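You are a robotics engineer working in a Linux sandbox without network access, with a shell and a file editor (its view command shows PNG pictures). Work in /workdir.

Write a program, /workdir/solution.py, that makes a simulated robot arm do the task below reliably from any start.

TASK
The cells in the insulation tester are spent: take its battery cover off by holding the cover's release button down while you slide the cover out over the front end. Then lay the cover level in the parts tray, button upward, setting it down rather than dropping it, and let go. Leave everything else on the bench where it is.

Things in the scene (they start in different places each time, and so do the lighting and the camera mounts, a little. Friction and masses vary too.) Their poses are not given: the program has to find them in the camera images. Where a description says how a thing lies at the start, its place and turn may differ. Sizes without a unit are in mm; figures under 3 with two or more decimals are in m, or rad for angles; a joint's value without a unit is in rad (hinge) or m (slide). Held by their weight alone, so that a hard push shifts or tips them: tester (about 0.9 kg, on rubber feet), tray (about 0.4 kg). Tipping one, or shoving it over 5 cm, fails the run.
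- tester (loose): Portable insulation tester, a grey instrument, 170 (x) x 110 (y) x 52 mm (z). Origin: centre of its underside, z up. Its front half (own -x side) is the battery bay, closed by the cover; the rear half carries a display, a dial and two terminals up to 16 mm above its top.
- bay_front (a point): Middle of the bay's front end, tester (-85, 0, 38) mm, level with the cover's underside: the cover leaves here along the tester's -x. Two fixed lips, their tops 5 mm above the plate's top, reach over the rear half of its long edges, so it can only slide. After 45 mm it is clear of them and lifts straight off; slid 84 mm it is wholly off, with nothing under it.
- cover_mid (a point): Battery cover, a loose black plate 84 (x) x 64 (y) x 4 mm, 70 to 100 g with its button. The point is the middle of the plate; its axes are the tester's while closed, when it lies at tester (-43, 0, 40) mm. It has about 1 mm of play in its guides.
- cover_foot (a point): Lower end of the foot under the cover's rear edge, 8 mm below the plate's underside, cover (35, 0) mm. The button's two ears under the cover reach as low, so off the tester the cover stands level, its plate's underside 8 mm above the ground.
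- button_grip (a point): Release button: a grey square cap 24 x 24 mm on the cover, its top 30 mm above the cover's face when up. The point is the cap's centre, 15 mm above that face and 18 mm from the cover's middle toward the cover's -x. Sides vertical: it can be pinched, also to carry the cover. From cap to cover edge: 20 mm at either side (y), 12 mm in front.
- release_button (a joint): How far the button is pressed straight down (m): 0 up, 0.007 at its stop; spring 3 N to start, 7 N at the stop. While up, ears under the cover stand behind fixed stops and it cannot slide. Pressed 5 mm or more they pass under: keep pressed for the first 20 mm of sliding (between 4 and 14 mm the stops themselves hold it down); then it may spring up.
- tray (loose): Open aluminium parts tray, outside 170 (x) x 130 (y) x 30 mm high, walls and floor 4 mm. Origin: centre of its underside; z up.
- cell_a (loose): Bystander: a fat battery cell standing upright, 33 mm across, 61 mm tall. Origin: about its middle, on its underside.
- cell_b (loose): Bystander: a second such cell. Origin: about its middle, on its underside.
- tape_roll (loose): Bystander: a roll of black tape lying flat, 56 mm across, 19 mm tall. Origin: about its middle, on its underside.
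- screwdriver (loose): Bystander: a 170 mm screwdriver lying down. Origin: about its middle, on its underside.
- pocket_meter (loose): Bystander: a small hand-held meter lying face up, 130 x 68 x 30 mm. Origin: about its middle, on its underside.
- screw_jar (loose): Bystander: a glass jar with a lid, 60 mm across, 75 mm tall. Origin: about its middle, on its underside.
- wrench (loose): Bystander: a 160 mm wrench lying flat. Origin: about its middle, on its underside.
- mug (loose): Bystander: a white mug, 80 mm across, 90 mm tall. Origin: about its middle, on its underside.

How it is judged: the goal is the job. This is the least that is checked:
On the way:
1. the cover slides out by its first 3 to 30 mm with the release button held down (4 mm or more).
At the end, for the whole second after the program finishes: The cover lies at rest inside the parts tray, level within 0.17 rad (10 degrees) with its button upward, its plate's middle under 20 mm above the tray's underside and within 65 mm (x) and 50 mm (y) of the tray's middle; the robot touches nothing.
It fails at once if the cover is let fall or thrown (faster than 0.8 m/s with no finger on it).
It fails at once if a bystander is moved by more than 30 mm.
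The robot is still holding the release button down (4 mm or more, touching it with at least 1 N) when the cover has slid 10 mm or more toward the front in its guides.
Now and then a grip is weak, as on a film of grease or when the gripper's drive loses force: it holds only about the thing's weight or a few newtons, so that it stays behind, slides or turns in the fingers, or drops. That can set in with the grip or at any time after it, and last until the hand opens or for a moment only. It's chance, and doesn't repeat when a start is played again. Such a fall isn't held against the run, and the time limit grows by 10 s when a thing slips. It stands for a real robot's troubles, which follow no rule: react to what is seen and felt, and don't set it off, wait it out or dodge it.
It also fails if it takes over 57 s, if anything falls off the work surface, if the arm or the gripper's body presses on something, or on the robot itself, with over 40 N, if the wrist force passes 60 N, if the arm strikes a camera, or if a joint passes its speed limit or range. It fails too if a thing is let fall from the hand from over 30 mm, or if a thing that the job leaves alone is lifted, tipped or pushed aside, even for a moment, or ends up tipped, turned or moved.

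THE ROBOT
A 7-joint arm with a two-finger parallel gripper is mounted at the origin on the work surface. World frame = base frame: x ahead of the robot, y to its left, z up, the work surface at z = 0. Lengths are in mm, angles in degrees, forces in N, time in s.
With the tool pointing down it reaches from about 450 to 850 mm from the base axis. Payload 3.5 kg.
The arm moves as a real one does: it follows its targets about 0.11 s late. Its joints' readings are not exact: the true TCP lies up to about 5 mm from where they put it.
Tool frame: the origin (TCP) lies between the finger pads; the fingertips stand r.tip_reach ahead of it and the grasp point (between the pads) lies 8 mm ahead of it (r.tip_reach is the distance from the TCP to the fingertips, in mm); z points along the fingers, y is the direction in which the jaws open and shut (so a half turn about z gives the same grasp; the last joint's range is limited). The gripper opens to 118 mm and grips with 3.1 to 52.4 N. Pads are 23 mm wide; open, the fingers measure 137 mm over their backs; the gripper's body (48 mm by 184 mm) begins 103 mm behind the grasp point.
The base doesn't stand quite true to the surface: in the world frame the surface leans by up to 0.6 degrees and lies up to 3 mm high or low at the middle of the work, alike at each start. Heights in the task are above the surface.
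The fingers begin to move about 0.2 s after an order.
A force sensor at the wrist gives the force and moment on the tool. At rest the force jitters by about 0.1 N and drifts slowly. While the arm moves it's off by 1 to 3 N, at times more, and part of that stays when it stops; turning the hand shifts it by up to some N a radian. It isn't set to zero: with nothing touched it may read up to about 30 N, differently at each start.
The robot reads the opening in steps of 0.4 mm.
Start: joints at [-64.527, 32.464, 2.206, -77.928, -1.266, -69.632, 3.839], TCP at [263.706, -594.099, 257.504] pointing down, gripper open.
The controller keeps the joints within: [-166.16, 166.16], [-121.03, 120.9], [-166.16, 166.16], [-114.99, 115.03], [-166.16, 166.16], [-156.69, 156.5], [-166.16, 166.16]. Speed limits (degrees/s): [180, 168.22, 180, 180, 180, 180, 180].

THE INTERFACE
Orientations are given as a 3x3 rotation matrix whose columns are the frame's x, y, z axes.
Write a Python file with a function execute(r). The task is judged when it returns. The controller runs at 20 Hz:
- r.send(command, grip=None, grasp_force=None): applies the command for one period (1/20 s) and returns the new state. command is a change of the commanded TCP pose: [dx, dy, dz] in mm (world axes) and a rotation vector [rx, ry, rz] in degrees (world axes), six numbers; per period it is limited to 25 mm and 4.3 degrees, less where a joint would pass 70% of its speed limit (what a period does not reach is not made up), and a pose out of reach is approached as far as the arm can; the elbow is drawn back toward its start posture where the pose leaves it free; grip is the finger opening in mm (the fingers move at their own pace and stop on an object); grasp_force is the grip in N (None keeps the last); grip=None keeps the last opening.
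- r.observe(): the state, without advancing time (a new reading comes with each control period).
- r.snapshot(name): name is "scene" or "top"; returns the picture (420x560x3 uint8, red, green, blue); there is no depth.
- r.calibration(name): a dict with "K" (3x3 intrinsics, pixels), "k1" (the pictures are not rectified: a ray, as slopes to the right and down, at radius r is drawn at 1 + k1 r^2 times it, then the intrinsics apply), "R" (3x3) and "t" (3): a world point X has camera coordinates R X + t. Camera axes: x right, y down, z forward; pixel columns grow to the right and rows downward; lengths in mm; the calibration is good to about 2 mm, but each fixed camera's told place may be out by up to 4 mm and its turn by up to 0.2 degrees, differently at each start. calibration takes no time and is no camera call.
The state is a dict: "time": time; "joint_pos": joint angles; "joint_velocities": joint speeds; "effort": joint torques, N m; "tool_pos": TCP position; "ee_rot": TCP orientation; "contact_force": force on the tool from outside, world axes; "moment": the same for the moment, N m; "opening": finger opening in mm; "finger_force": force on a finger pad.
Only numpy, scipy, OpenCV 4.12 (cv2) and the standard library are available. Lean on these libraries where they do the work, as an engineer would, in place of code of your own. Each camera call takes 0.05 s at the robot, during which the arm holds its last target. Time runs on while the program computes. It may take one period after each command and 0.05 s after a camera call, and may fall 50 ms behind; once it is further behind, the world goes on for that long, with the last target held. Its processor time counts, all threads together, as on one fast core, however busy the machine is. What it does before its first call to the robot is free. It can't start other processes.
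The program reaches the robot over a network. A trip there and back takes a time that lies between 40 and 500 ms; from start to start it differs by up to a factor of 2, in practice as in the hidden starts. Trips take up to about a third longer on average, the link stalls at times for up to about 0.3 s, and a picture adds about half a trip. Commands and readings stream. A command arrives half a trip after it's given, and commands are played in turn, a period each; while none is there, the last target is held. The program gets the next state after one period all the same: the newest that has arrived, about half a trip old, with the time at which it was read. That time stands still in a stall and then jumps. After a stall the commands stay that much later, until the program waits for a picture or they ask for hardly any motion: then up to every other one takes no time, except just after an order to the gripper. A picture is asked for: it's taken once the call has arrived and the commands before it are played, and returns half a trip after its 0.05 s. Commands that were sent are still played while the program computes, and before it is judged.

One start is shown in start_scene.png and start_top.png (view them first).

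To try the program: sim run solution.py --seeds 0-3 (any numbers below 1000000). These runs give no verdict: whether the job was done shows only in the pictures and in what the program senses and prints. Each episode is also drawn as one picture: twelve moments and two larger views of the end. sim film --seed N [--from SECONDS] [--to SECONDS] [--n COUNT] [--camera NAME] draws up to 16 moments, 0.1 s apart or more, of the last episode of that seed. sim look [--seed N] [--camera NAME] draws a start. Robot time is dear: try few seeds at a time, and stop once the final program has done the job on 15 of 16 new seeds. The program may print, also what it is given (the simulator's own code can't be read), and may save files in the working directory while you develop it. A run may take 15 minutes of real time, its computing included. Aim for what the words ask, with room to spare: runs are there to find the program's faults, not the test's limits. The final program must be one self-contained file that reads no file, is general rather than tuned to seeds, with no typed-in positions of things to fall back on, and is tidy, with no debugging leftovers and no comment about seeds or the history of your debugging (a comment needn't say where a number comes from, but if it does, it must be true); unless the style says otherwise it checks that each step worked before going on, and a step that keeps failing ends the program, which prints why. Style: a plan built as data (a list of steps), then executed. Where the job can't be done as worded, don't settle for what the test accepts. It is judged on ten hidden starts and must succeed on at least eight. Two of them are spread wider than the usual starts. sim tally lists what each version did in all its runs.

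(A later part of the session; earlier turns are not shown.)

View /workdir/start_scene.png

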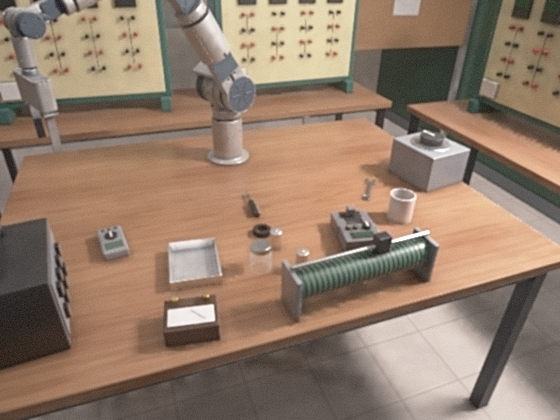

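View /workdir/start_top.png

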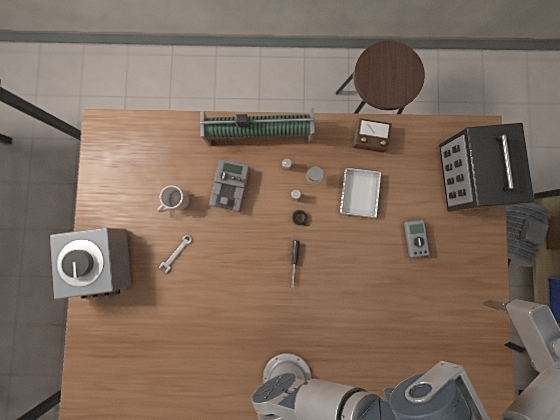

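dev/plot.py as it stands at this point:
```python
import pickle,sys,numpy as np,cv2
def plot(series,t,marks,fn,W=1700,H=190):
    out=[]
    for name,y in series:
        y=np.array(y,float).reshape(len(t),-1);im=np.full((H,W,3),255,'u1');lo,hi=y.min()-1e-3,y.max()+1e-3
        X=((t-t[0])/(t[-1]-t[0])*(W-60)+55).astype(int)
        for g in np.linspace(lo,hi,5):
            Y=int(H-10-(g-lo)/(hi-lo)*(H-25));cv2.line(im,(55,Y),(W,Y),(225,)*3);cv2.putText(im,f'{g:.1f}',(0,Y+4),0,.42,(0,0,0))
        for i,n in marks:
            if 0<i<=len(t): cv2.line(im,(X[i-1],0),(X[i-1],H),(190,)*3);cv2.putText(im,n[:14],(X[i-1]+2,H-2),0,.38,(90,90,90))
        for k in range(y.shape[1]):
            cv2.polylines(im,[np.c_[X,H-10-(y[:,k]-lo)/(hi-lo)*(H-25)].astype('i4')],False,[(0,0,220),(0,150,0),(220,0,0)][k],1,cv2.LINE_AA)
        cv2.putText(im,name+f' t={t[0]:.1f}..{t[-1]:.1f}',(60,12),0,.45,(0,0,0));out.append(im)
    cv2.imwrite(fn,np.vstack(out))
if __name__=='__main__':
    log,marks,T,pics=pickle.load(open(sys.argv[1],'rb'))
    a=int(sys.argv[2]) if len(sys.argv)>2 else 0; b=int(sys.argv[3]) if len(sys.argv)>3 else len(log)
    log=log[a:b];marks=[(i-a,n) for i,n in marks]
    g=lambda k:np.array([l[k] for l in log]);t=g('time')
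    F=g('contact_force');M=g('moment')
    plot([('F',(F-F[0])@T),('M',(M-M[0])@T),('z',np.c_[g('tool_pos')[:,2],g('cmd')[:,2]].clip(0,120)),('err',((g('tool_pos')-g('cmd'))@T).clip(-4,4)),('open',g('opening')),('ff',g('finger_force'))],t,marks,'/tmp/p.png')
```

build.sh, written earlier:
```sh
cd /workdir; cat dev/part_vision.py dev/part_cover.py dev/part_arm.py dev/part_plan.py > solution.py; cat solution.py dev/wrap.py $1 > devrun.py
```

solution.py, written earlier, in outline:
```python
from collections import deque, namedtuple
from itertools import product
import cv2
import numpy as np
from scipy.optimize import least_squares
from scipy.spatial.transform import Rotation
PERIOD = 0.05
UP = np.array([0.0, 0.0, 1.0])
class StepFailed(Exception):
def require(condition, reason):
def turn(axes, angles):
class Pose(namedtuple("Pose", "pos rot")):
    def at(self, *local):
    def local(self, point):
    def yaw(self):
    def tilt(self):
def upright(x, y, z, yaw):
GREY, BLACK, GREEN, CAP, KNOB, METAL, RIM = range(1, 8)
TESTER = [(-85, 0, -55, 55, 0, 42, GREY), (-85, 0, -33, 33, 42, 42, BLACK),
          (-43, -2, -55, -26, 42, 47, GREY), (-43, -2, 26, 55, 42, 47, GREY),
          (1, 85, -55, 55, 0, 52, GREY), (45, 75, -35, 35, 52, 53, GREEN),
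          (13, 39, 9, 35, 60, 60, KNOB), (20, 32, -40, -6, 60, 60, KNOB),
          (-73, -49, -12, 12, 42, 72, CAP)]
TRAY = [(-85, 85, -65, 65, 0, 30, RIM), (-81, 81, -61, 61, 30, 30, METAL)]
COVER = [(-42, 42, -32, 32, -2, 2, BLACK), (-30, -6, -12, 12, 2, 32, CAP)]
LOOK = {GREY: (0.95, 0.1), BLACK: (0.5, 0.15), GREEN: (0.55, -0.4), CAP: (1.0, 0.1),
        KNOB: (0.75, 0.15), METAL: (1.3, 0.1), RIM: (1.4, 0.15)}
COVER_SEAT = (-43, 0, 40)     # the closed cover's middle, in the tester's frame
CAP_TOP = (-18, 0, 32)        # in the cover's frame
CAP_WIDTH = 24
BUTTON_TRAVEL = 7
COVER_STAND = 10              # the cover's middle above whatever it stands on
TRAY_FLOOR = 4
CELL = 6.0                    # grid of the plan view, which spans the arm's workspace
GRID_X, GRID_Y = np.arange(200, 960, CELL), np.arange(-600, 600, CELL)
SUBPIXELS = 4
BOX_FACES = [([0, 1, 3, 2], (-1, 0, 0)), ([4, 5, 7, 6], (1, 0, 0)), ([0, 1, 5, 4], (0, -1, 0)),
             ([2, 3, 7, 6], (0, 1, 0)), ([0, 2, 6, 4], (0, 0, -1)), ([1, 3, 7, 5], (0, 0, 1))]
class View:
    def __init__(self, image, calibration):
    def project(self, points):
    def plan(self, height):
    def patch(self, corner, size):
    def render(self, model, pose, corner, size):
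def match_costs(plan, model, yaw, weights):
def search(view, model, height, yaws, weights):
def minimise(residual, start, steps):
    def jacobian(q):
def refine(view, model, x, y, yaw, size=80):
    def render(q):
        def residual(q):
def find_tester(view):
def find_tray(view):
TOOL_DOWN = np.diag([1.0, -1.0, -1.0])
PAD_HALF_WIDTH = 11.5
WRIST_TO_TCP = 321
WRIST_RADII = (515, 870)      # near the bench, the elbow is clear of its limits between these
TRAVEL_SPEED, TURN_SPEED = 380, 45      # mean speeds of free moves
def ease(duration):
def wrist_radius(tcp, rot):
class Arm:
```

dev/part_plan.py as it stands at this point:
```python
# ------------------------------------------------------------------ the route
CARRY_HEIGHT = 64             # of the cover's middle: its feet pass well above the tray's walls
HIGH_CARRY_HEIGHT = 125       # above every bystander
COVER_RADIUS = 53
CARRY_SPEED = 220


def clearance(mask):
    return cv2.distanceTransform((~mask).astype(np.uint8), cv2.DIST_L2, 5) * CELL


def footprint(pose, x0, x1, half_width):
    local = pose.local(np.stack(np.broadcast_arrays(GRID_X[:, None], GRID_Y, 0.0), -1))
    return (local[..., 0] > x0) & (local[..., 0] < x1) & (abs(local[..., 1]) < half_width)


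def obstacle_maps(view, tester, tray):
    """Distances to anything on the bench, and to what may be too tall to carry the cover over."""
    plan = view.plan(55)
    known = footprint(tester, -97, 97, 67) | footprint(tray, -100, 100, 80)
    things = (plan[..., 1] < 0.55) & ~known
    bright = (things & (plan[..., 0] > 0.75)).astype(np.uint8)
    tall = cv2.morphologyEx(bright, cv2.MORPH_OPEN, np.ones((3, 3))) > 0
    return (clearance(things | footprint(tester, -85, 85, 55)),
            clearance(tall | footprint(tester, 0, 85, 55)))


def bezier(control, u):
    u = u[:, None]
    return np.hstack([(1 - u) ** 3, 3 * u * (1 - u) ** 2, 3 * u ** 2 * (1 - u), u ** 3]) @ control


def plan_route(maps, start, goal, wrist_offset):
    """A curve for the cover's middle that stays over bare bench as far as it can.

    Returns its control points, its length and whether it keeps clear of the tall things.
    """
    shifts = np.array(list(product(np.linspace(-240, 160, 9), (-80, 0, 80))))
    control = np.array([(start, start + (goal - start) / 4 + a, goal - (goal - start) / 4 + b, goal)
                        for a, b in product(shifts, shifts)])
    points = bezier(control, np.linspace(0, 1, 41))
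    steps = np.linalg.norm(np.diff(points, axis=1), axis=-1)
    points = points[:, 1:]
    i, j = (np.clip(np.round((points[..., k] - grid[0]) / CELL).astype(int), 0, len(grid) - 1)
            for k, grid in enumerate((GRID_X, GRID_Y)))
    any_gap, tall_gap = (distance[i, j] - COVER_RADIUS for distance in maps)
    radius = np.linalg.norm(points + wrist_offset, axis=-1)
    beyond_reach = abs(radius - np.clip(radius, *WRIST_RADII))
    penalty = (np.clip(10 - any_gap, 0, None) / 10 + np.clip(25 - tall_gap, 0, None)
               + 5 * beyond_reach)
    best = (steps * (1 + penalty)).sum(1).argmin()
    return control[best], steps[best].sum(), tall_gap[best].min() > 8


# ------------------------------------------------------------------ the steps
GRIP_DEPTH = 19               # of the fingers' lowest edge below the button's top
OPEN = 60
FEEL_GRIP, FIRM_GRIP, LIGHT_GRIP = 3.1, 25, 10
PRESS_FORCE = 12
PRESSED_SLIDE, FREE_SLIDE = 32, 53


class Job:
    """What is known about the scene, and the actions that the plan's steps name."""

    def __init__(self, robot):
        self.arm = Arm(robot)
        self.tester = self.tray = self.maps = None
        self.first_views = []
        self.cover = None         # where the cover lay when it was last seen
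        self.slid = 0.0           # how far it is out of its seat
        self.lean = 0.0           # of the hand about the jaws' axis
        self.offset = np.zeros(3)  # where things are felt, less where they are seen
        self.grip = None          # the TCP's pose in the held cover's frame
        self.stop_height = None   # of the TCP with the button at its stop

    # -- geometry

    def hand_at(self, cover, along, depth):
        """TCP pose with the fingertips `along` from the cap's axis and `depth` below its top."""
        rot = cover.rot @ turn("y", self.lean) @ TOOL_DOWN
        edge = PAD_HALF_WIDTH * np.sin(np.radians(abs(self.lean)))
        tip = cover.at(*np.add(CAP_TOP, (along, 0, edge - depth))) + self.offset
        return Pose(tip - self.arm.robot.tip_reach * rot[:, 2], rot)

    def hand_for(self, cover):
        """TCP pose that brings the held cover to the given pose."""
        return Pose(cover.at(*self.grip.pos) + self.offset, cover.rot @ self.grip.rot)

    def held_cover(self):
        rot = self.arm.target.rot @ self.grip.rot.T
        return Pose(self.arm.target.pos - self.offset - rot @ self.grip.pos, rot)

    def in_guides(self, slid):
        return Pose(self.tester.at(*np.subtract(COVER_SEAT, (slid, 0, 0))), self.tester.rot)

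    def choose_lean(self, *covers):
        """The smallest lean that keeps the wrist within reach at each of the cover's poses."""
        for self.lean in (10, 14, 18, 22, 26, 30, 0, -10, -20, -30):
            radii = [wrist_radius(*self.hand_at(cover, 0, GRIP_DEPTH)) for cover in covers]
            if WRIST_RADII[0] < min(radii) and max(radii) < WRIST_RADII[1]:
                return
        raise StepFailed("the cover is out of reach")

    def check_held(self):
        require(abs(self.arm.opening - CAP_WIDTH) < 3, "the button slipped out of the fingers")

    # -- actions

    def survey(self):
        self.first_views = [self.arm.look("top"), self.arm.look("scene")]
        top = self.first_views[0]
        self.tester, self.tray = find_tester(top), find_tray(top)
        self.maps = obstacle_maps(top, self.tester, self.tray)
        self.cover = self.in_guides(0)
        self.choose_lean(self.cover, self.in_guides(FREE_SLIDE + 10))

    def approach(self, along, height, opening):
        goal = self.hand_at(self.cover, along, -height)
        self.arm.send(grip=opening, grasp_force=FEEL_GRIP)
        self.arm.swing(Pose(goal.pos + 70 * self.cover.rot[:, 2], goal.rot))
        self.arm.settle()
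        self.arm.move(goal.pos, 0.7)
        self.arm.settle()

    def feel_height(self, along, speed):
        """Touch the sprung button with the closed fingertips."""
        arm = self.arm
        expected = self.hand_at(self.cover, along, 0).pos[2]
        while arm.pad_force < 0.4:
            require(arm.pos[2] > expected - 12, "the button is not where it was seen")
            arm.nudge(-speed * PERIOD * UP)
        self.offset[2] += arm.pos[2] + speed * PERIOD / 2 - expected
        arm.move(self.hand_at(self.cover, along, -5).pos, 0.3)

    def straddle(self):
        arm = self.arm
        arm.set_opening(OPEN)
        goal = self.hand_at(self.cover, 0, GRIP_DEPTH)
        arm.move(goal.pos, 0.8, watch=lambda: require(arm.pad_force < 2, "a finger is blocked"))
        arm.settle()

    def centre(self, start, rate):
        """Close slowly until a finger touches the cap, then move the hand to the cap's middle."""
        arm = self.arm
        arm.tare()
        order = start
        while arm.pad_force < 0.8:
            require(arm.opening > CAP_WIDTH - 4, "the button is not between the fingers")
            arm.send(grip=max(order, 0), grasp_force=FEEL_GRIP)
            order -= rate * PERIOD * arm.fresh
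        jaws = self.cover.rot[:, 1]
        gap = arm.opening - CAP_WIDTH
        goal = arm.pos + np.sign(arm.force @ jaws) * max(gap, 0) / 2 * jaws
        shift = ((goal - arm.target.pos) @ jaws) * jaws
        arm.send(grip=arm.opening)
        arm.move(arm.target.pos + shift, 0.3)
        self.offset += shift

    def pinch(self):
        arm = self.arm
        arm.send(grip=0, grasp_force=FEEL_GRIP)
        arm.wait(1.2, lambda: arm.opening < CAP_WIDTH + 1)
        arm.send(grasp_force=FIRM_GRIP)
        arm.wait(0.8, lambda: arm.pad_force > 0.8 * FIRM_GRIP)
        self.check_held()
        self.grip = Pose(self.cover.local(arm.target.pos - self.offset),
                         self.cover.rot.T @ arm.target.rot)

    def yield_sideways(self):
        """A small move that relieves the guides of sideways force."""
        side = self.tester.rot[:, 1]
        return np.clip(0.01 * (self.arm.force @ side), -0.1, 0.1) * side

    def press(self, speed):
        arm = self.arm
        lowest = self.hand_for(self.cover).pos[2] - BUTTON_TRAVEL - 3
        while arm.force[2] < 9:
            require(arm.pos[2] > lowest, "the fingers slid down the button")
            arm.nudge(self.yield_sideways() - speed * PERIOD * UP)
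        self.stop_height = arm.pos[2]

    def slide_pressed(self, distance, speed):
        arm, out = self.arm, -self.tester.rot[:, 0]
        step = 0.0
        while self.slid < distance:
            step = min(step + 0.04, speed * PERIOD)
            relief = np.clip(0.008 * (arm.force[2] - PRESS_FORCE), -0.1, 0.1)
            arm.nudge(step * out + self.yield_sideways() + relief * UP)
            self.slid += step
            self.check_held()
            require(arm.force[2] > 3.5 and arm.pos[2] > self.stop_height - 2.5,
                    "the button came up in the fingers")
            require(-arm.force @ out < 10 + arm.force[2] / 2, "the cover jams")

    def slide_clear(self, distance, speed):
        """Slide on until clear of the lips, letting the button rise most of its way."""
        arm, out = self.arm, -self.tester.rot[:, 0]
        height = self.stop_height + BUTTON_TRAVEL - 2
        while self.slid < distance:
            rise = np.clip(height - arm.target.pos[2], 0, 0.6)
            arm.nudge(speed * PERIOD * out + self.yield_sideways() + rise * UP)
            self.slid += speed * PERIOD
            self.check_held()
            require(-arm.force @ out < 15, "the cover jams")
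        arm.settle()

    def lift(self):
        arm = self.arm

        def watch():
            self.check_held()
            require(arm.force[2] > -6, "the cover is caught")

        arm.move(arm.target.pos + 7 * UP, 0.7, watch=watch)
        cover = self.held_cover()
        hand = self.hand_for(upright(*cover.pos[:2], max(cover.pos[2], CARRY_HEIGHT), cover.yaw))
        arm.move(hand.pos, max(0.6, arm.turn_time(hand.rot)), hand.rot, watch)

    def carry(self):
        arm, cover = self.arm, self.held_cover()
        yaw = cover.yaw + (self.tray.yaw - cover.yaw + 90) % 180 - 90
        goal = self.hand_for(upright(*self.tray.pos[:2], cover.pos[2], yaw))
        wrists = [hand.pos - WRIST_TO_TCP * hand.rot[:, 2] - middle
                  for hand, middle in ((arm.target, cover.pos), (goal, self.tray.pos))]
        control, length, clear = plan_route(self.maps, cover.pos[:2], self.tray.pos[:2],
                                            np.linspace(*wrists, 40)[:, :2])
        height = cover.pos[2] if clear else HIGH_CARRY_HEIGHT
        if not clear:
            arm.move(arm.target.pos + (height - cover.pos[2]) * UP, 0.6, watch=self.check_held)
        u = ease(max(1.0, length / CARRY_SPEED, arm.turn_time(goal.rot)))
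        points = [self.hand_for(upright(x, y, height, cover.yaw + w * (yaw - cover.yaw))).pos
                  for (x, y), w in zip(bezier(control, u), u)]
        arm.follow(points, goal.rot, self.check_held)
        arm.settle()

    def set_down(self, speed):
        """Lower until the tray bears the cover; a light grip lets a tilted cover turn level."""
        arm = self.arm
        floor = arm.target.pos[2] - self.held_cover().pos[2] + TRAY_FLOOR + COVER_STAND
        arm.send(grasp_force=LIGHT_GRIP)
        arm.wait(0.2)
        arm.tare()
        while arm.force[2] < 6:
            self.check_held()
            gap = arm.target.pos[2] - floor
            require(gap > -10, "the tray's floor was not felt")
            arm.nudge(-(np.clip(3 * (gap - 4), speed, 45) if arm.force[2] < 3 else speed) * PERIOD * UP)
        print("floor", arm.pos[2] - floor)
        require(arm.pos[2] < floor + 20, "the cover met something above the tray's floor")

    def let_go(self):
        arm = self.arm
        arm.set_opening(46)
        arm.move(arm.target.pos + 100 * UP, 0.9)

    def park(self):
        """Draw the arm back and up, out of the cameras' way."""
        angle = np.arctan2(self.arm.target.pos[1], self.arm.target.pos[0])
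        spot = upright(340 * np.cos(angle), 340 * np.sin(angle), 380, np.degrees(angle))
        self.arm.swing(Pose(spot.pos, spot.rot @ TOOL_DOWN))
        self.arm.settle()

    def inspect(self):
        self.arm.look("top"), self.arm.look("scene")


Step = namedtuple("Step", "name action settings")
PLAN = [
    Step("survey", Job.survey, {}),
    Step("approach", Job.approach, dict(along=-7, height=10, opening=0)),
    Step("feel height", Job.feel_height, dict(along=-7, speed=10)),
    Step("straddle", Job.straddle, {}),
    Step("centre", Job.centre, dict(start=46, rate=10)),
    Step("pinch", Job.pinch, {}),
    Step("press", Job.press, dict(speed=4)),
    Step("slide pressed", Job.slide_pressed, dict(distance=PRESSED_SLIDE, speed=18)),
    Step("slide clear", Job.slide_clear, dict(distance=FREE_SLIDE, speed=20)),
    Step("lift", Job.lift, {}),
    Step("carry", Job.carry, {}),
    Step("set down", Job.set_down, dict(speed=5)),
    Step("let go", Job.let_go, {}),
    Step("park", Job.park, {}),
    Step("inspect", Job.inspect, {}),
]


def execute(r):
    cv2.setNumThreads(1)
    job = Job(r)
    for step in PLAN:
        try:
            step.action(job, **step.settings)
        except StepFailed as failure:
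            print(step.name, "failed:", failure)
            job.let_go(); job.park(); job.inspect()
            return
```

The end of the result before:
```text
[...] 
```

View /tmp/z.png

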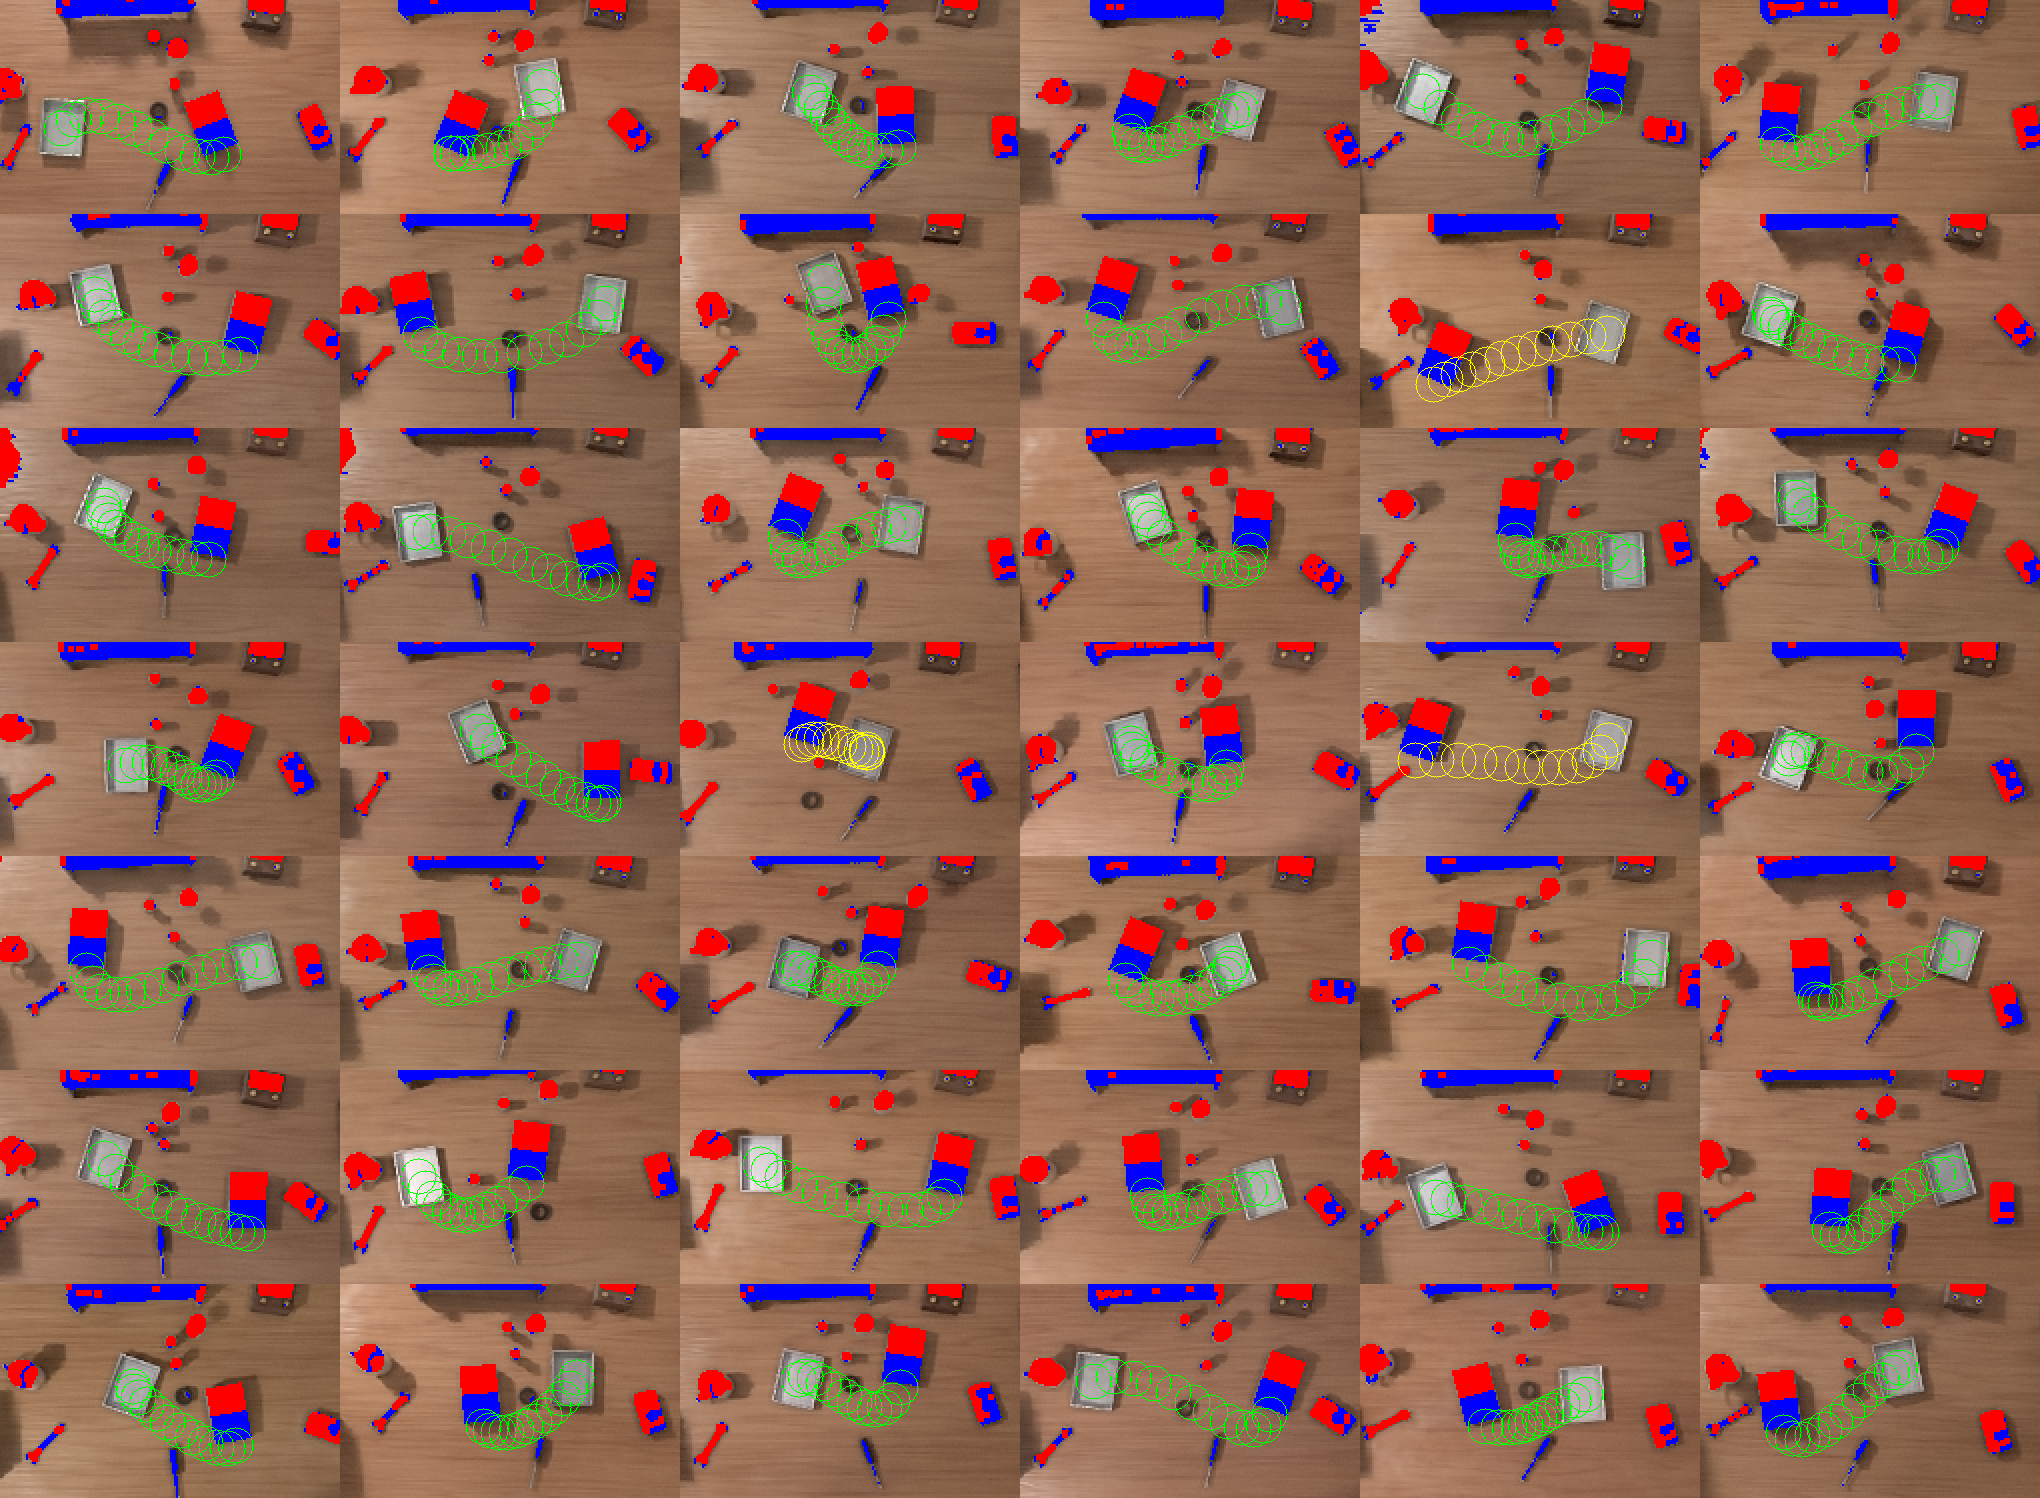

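```bash
cd /workdir; python3 - <<'E'
import re
p='dev/part_arm.py';s=open(p).read()
s=s.replace("380, 45 ","300, 50 ");open(p,'w').write(s)
p='dev/part_plan.py';s=open(p).read()
a=s.index('CARRY_HEIGHT = 64');b=s.index('COVER_RADIUS = 53')
s=s[:a]+'''# Heights of the cover's middle that clear the tray's walls, the cells, and everything.
CARRY_HEIGHTS = (62, 84, 120)
'''+s[b:]
a=s.index('def obstacle_maps');b=s.index('def bezier')
s=s[:a]+'''def obstacle_maps(view, tester, tray):
    """Distances to anything at all, to things as big as a cell, and to bigger things.

    The tall bystanders are all light in colour; the dark ones lie flat.
    """
    bright, red = view.plan(55).transpose(2, 0, 1)
    unknown = ~(footprint(tester, -97, 97, 67) | footprint(tray, -100, 100, 80))
    things = unknown & ((red < 0.6) | (bright < 0.5))
    light = (things & (bright > 0.7)).astype(np.uint8)
    masks = [things | footprint(tester, -85, 85, 55)]
    for size in (3, 7):
        disc = cv2.getStructuringElement(cv2.MORPH_ELLIPSE, (size, size))
        blobs = cv2.morphologyEx(light, cv2.MORPH_OPEN, disc if size > 3 else None) > 0
        masks.append(blobs | footprint(tester, 0, 85, 55))
    return [clearance(mask) for mask in masks]


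'''+s[b:]
s=s.replace("Returns its control points, its length and whether it keeps clear of the tall things.","Returns its control points, its length and the height to carry at.")
s=s.replace("any_gap, tall_gap = (","any_gap, cell_gap, big_gap = (").replace("25 - tall_gap","25 - cell_gap")
s=s.replace("    return control[best], steps[best].sum(), tall_gap[best].min() > 8","    level = sum(gap[best].min() < 12 for gap in (cell_gap, big_gap))\n    return control[best], steps[best].sum(), CARRY_HEIGHTS[level]")
s=s.replace("CARRY_HEIGHT)","CARRY_HEIGHTS[0])").replace("control, length, clear =","control, length, height =")
s=s.replace('''        height = cover.pos[2] if clear else HIGH_CARRY_HEIGHT
        if not clear:
''','''        height = max(height, cover.pos[2])
        if height > cover.pos[2]:
''')
a=s.index('    def press(');b=s.index('    def slide_clear')
s=s[:a]+'''    def press(self, speed):
        arm = self.arm
        stop = self.hand_for(self.cover).pos[2] - BUTTON_TRAVEL
        while arm.force[2] < 9:
            require(arm.pos[2] > stop - 3, "the fingers slid down the button")
            pace = speed if arm.pos[2] > stop + 2.5 else speed / 2
            arm.nudge(self.yield_sideways() - pace * PERIOD * UP)
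        self.stop_height = arm.pos[2]

    def slide_pressed(self, distance, creep, speed):
        """Slide with the button held lightly at its stop.

        The arm sags as its joints reverse, so the slide starts at a creep.
        """
        arm, out = self.arm, -self.tester.rot[:, 0]
        travel = 0.0
        while self.slid < distance:
            step = np.interp(travel, (4, 9), (creep, speed)) * PERIOD
            excess = (max(arm.force[2] - PRESS_FORCE, 0) / ARM_STIFFNESS
                      + self.stop_height + 0.3 - arm.pos[2])
            arm.nudge(step * out + self.yield_sideways() + np.clip(0.1 * excess, -0.1, 0.2) * UP)
            travel += step
            self.slid += step
            self.check_held()
            require(arm.force[2] > 3.5, "the button came up in the fingers")
            require(-arm.force @ out < 10 + arm.force[2] / 2, "the cover jams")

'''+s[b:]
s=s.replace("PRESS_FORCE = 12","PRESS_FORCE = 7\nARM_STIFFNESS = 10            # N/mm").replace("distance=PRESSED_SLIDE, speed=18","distance=PRESSED_SLIDE, creep=4, speed=18").replace("dict(speed=4)","dict(speed=5)")
open(p,'w').write(s)
E
cat > dev/mkhook.sh <<'E'
# usage: mkhook.sh step periods mode
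cat > /workdir/dev/hook.py <<H

def HOOK(s,k,st={}):
    i,n=s.marks[-1]
    if 'done' not in st and n=="$1" and len(s.log)-i>=$2:
        st['done']=1
        return dict(grip=27) if "$3"=="drop" else dict(grasp_force=3.1)
    return k
H
sh /workdir/dev/build.sh dev/hook.py
E
sh dev/mkhook.sh lift 1 drop; sim run devrun.py --seeds 2; sh dev/mkhook.sh lift 18 drop; sim run devrun.py --seeds 3;  sh dev/mkhook.sh carry 18 drop; sim run devrun.py --seeds 4-5
```

```text
seed 2: ran (22.82 s, 0.72 s of it while the program computed)
  peaks (forces smoothed over 0.04 s; joint_speed as a share of its limit): {'wrist_N': 26.9, 'joint_speed': 0.34}
  printed:
    lift failed: the button slipped out of the fingers
    survey@0.0 approach@5.1 feel height@6.5 straddle@8.0 centre@10.9 pinch@11.2 press@13.3 slide pressed@16.2 slide clear@17.5 lift@18.1
    offset [0.  0.  1.1] lean 10 yaw -18.8 j4 -108.8 data/r_19686_686_156.pkl
seed 2 drawn, picture: /workdir/pics/film_6_2.png
1 run
seed 3: ran (21.88 s, 1.07 s of it while the program computed)
  peaks (forces smoothed over 0.04 s; joint_speed as a share of its limit): {'wrist_N': 28.64, 'joint_speed': 0.41}
  printed:
    carry failed: the button slipped out of the fingers
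    survey@0.0 approach@4.4 feel height@6.1 straddle@7.6 centre@9.8 pinch@10.4 press@12.2 slide pressed@15.1 slide clear@16.3 lift@17.6 carry@17.8
    offset [ 0.   3.7 -1.3] lean 18 yaw 4.0 j4 -107.2 data/r_19713_538_-118.pkl
seed 3 drawn, picture: /workdir/pics/film_7_3.png
1 run
seed 4: ran (25.25 s, 0.54 s of it while the program computed)
  peaks (forces smoothed over 0.04 s; joint_speed as a share of its limit): {'wrist_N': 28.78, 'joint_speed': 0.36}
  printed:
    carry failed: the button slipped out of the fingers
    survey@0.0 approach@5.4 feel height@7.1 straddle@8.9 centre@11.4 pinch@12.2 press@14.3 slide pressed@17.2 slide clear@18.3 lift@19.6 carry@21.1
    offset [0.  3.7 1.1] lean 10 yaw -19.4 j4 -108.4 data/r_19753_599_169.pkl
seed 5: ran (24.58 s, 1.02 s of it while the program computed)
  peaks (forces smoothed over 0.04 s; joint_speed as a share of its limit): {'wrist_N': 30.05, 'joint_speed': 0.37}
  printed:
    carry failed: the button slipped out of the fingers
    survey@0.0 approach@4.2 feel height@6.0 straddle@7.7 centre@10.7 pinch@11.1 press@13.2 slide pressed@16.2 slide clear@17.4 lift@18.7 carry@20.2
    offset [-0.   0.4 -1.4] lean 10 yaw -9.8 j4 -107.8 data/r_19752_666_-239.pkl
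seed 4 drawn, picture: /workdir/pics/film_9_4.png
seed 5 drawn, picture: /workdir/pics/film_9_5.png
2 run
```

```bash
cd /workdir; cat > dev/show.py <<'E'
import sys,pickle; sys.path.insert(0,'.')
from solution import *
o=[]
for f in sys.argv[1:]:
    log,marks,T,pics=pickle.load(open(f,'rb'))
    i=[i for i in range(1,len(log)) if log[i]['finger_force']<1 and log[i-1]['finger_force']>=1][-1]
    p=log[i]['tool_pos']*[1,1,0]+[0,0,25];col=[]
    for n,im,c,_ in pics[-2:]:
        v=View(im,c);col.append(cv2.resize(cv2.getRectSubPix(im,(90,90),tuple(v.project(p))),None,fx=5,fy=5,interpolation=cv2.INTER_CUBIC))
    o.append(np.vstack(col))
cv2.imwrite('/tmp/z.png',np.hstack(o)[...,::-1])
E
python3 dev/show.py data/r_19686* data/r_19713* data/r_1975*; python3 dev/plot.py data/r_19752_666_-239.pkl 150 380; sim tally | tail -5
```

View /tmp/z.png

View /tmp/p.png

```text
version 3, devrun.py: 2 runs, on seeds 0-1; peak wrist force 42 N, highest fall 0 mm, largest shift of a thing to be left alone 0 mm
version 4, devrun.py: 1 runs, on seeds 2; peak wrist force 27 N, highest fall 2 mm, largest shift of a thing to be left alone 0 mm
version 5, devrun.py: 1 runs, on seeds 3; peak wrist force 29 N, highest fall 6 mm, largest shift of a thing to be left alone 1 mm
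version 6, devrun.py: 2 runs, on seeds 4-5; peak wrist force 30 N, highest fall 26 mm, largest shift of a thing to be left alone 0 mm
The program as it stands hasn't run.
```

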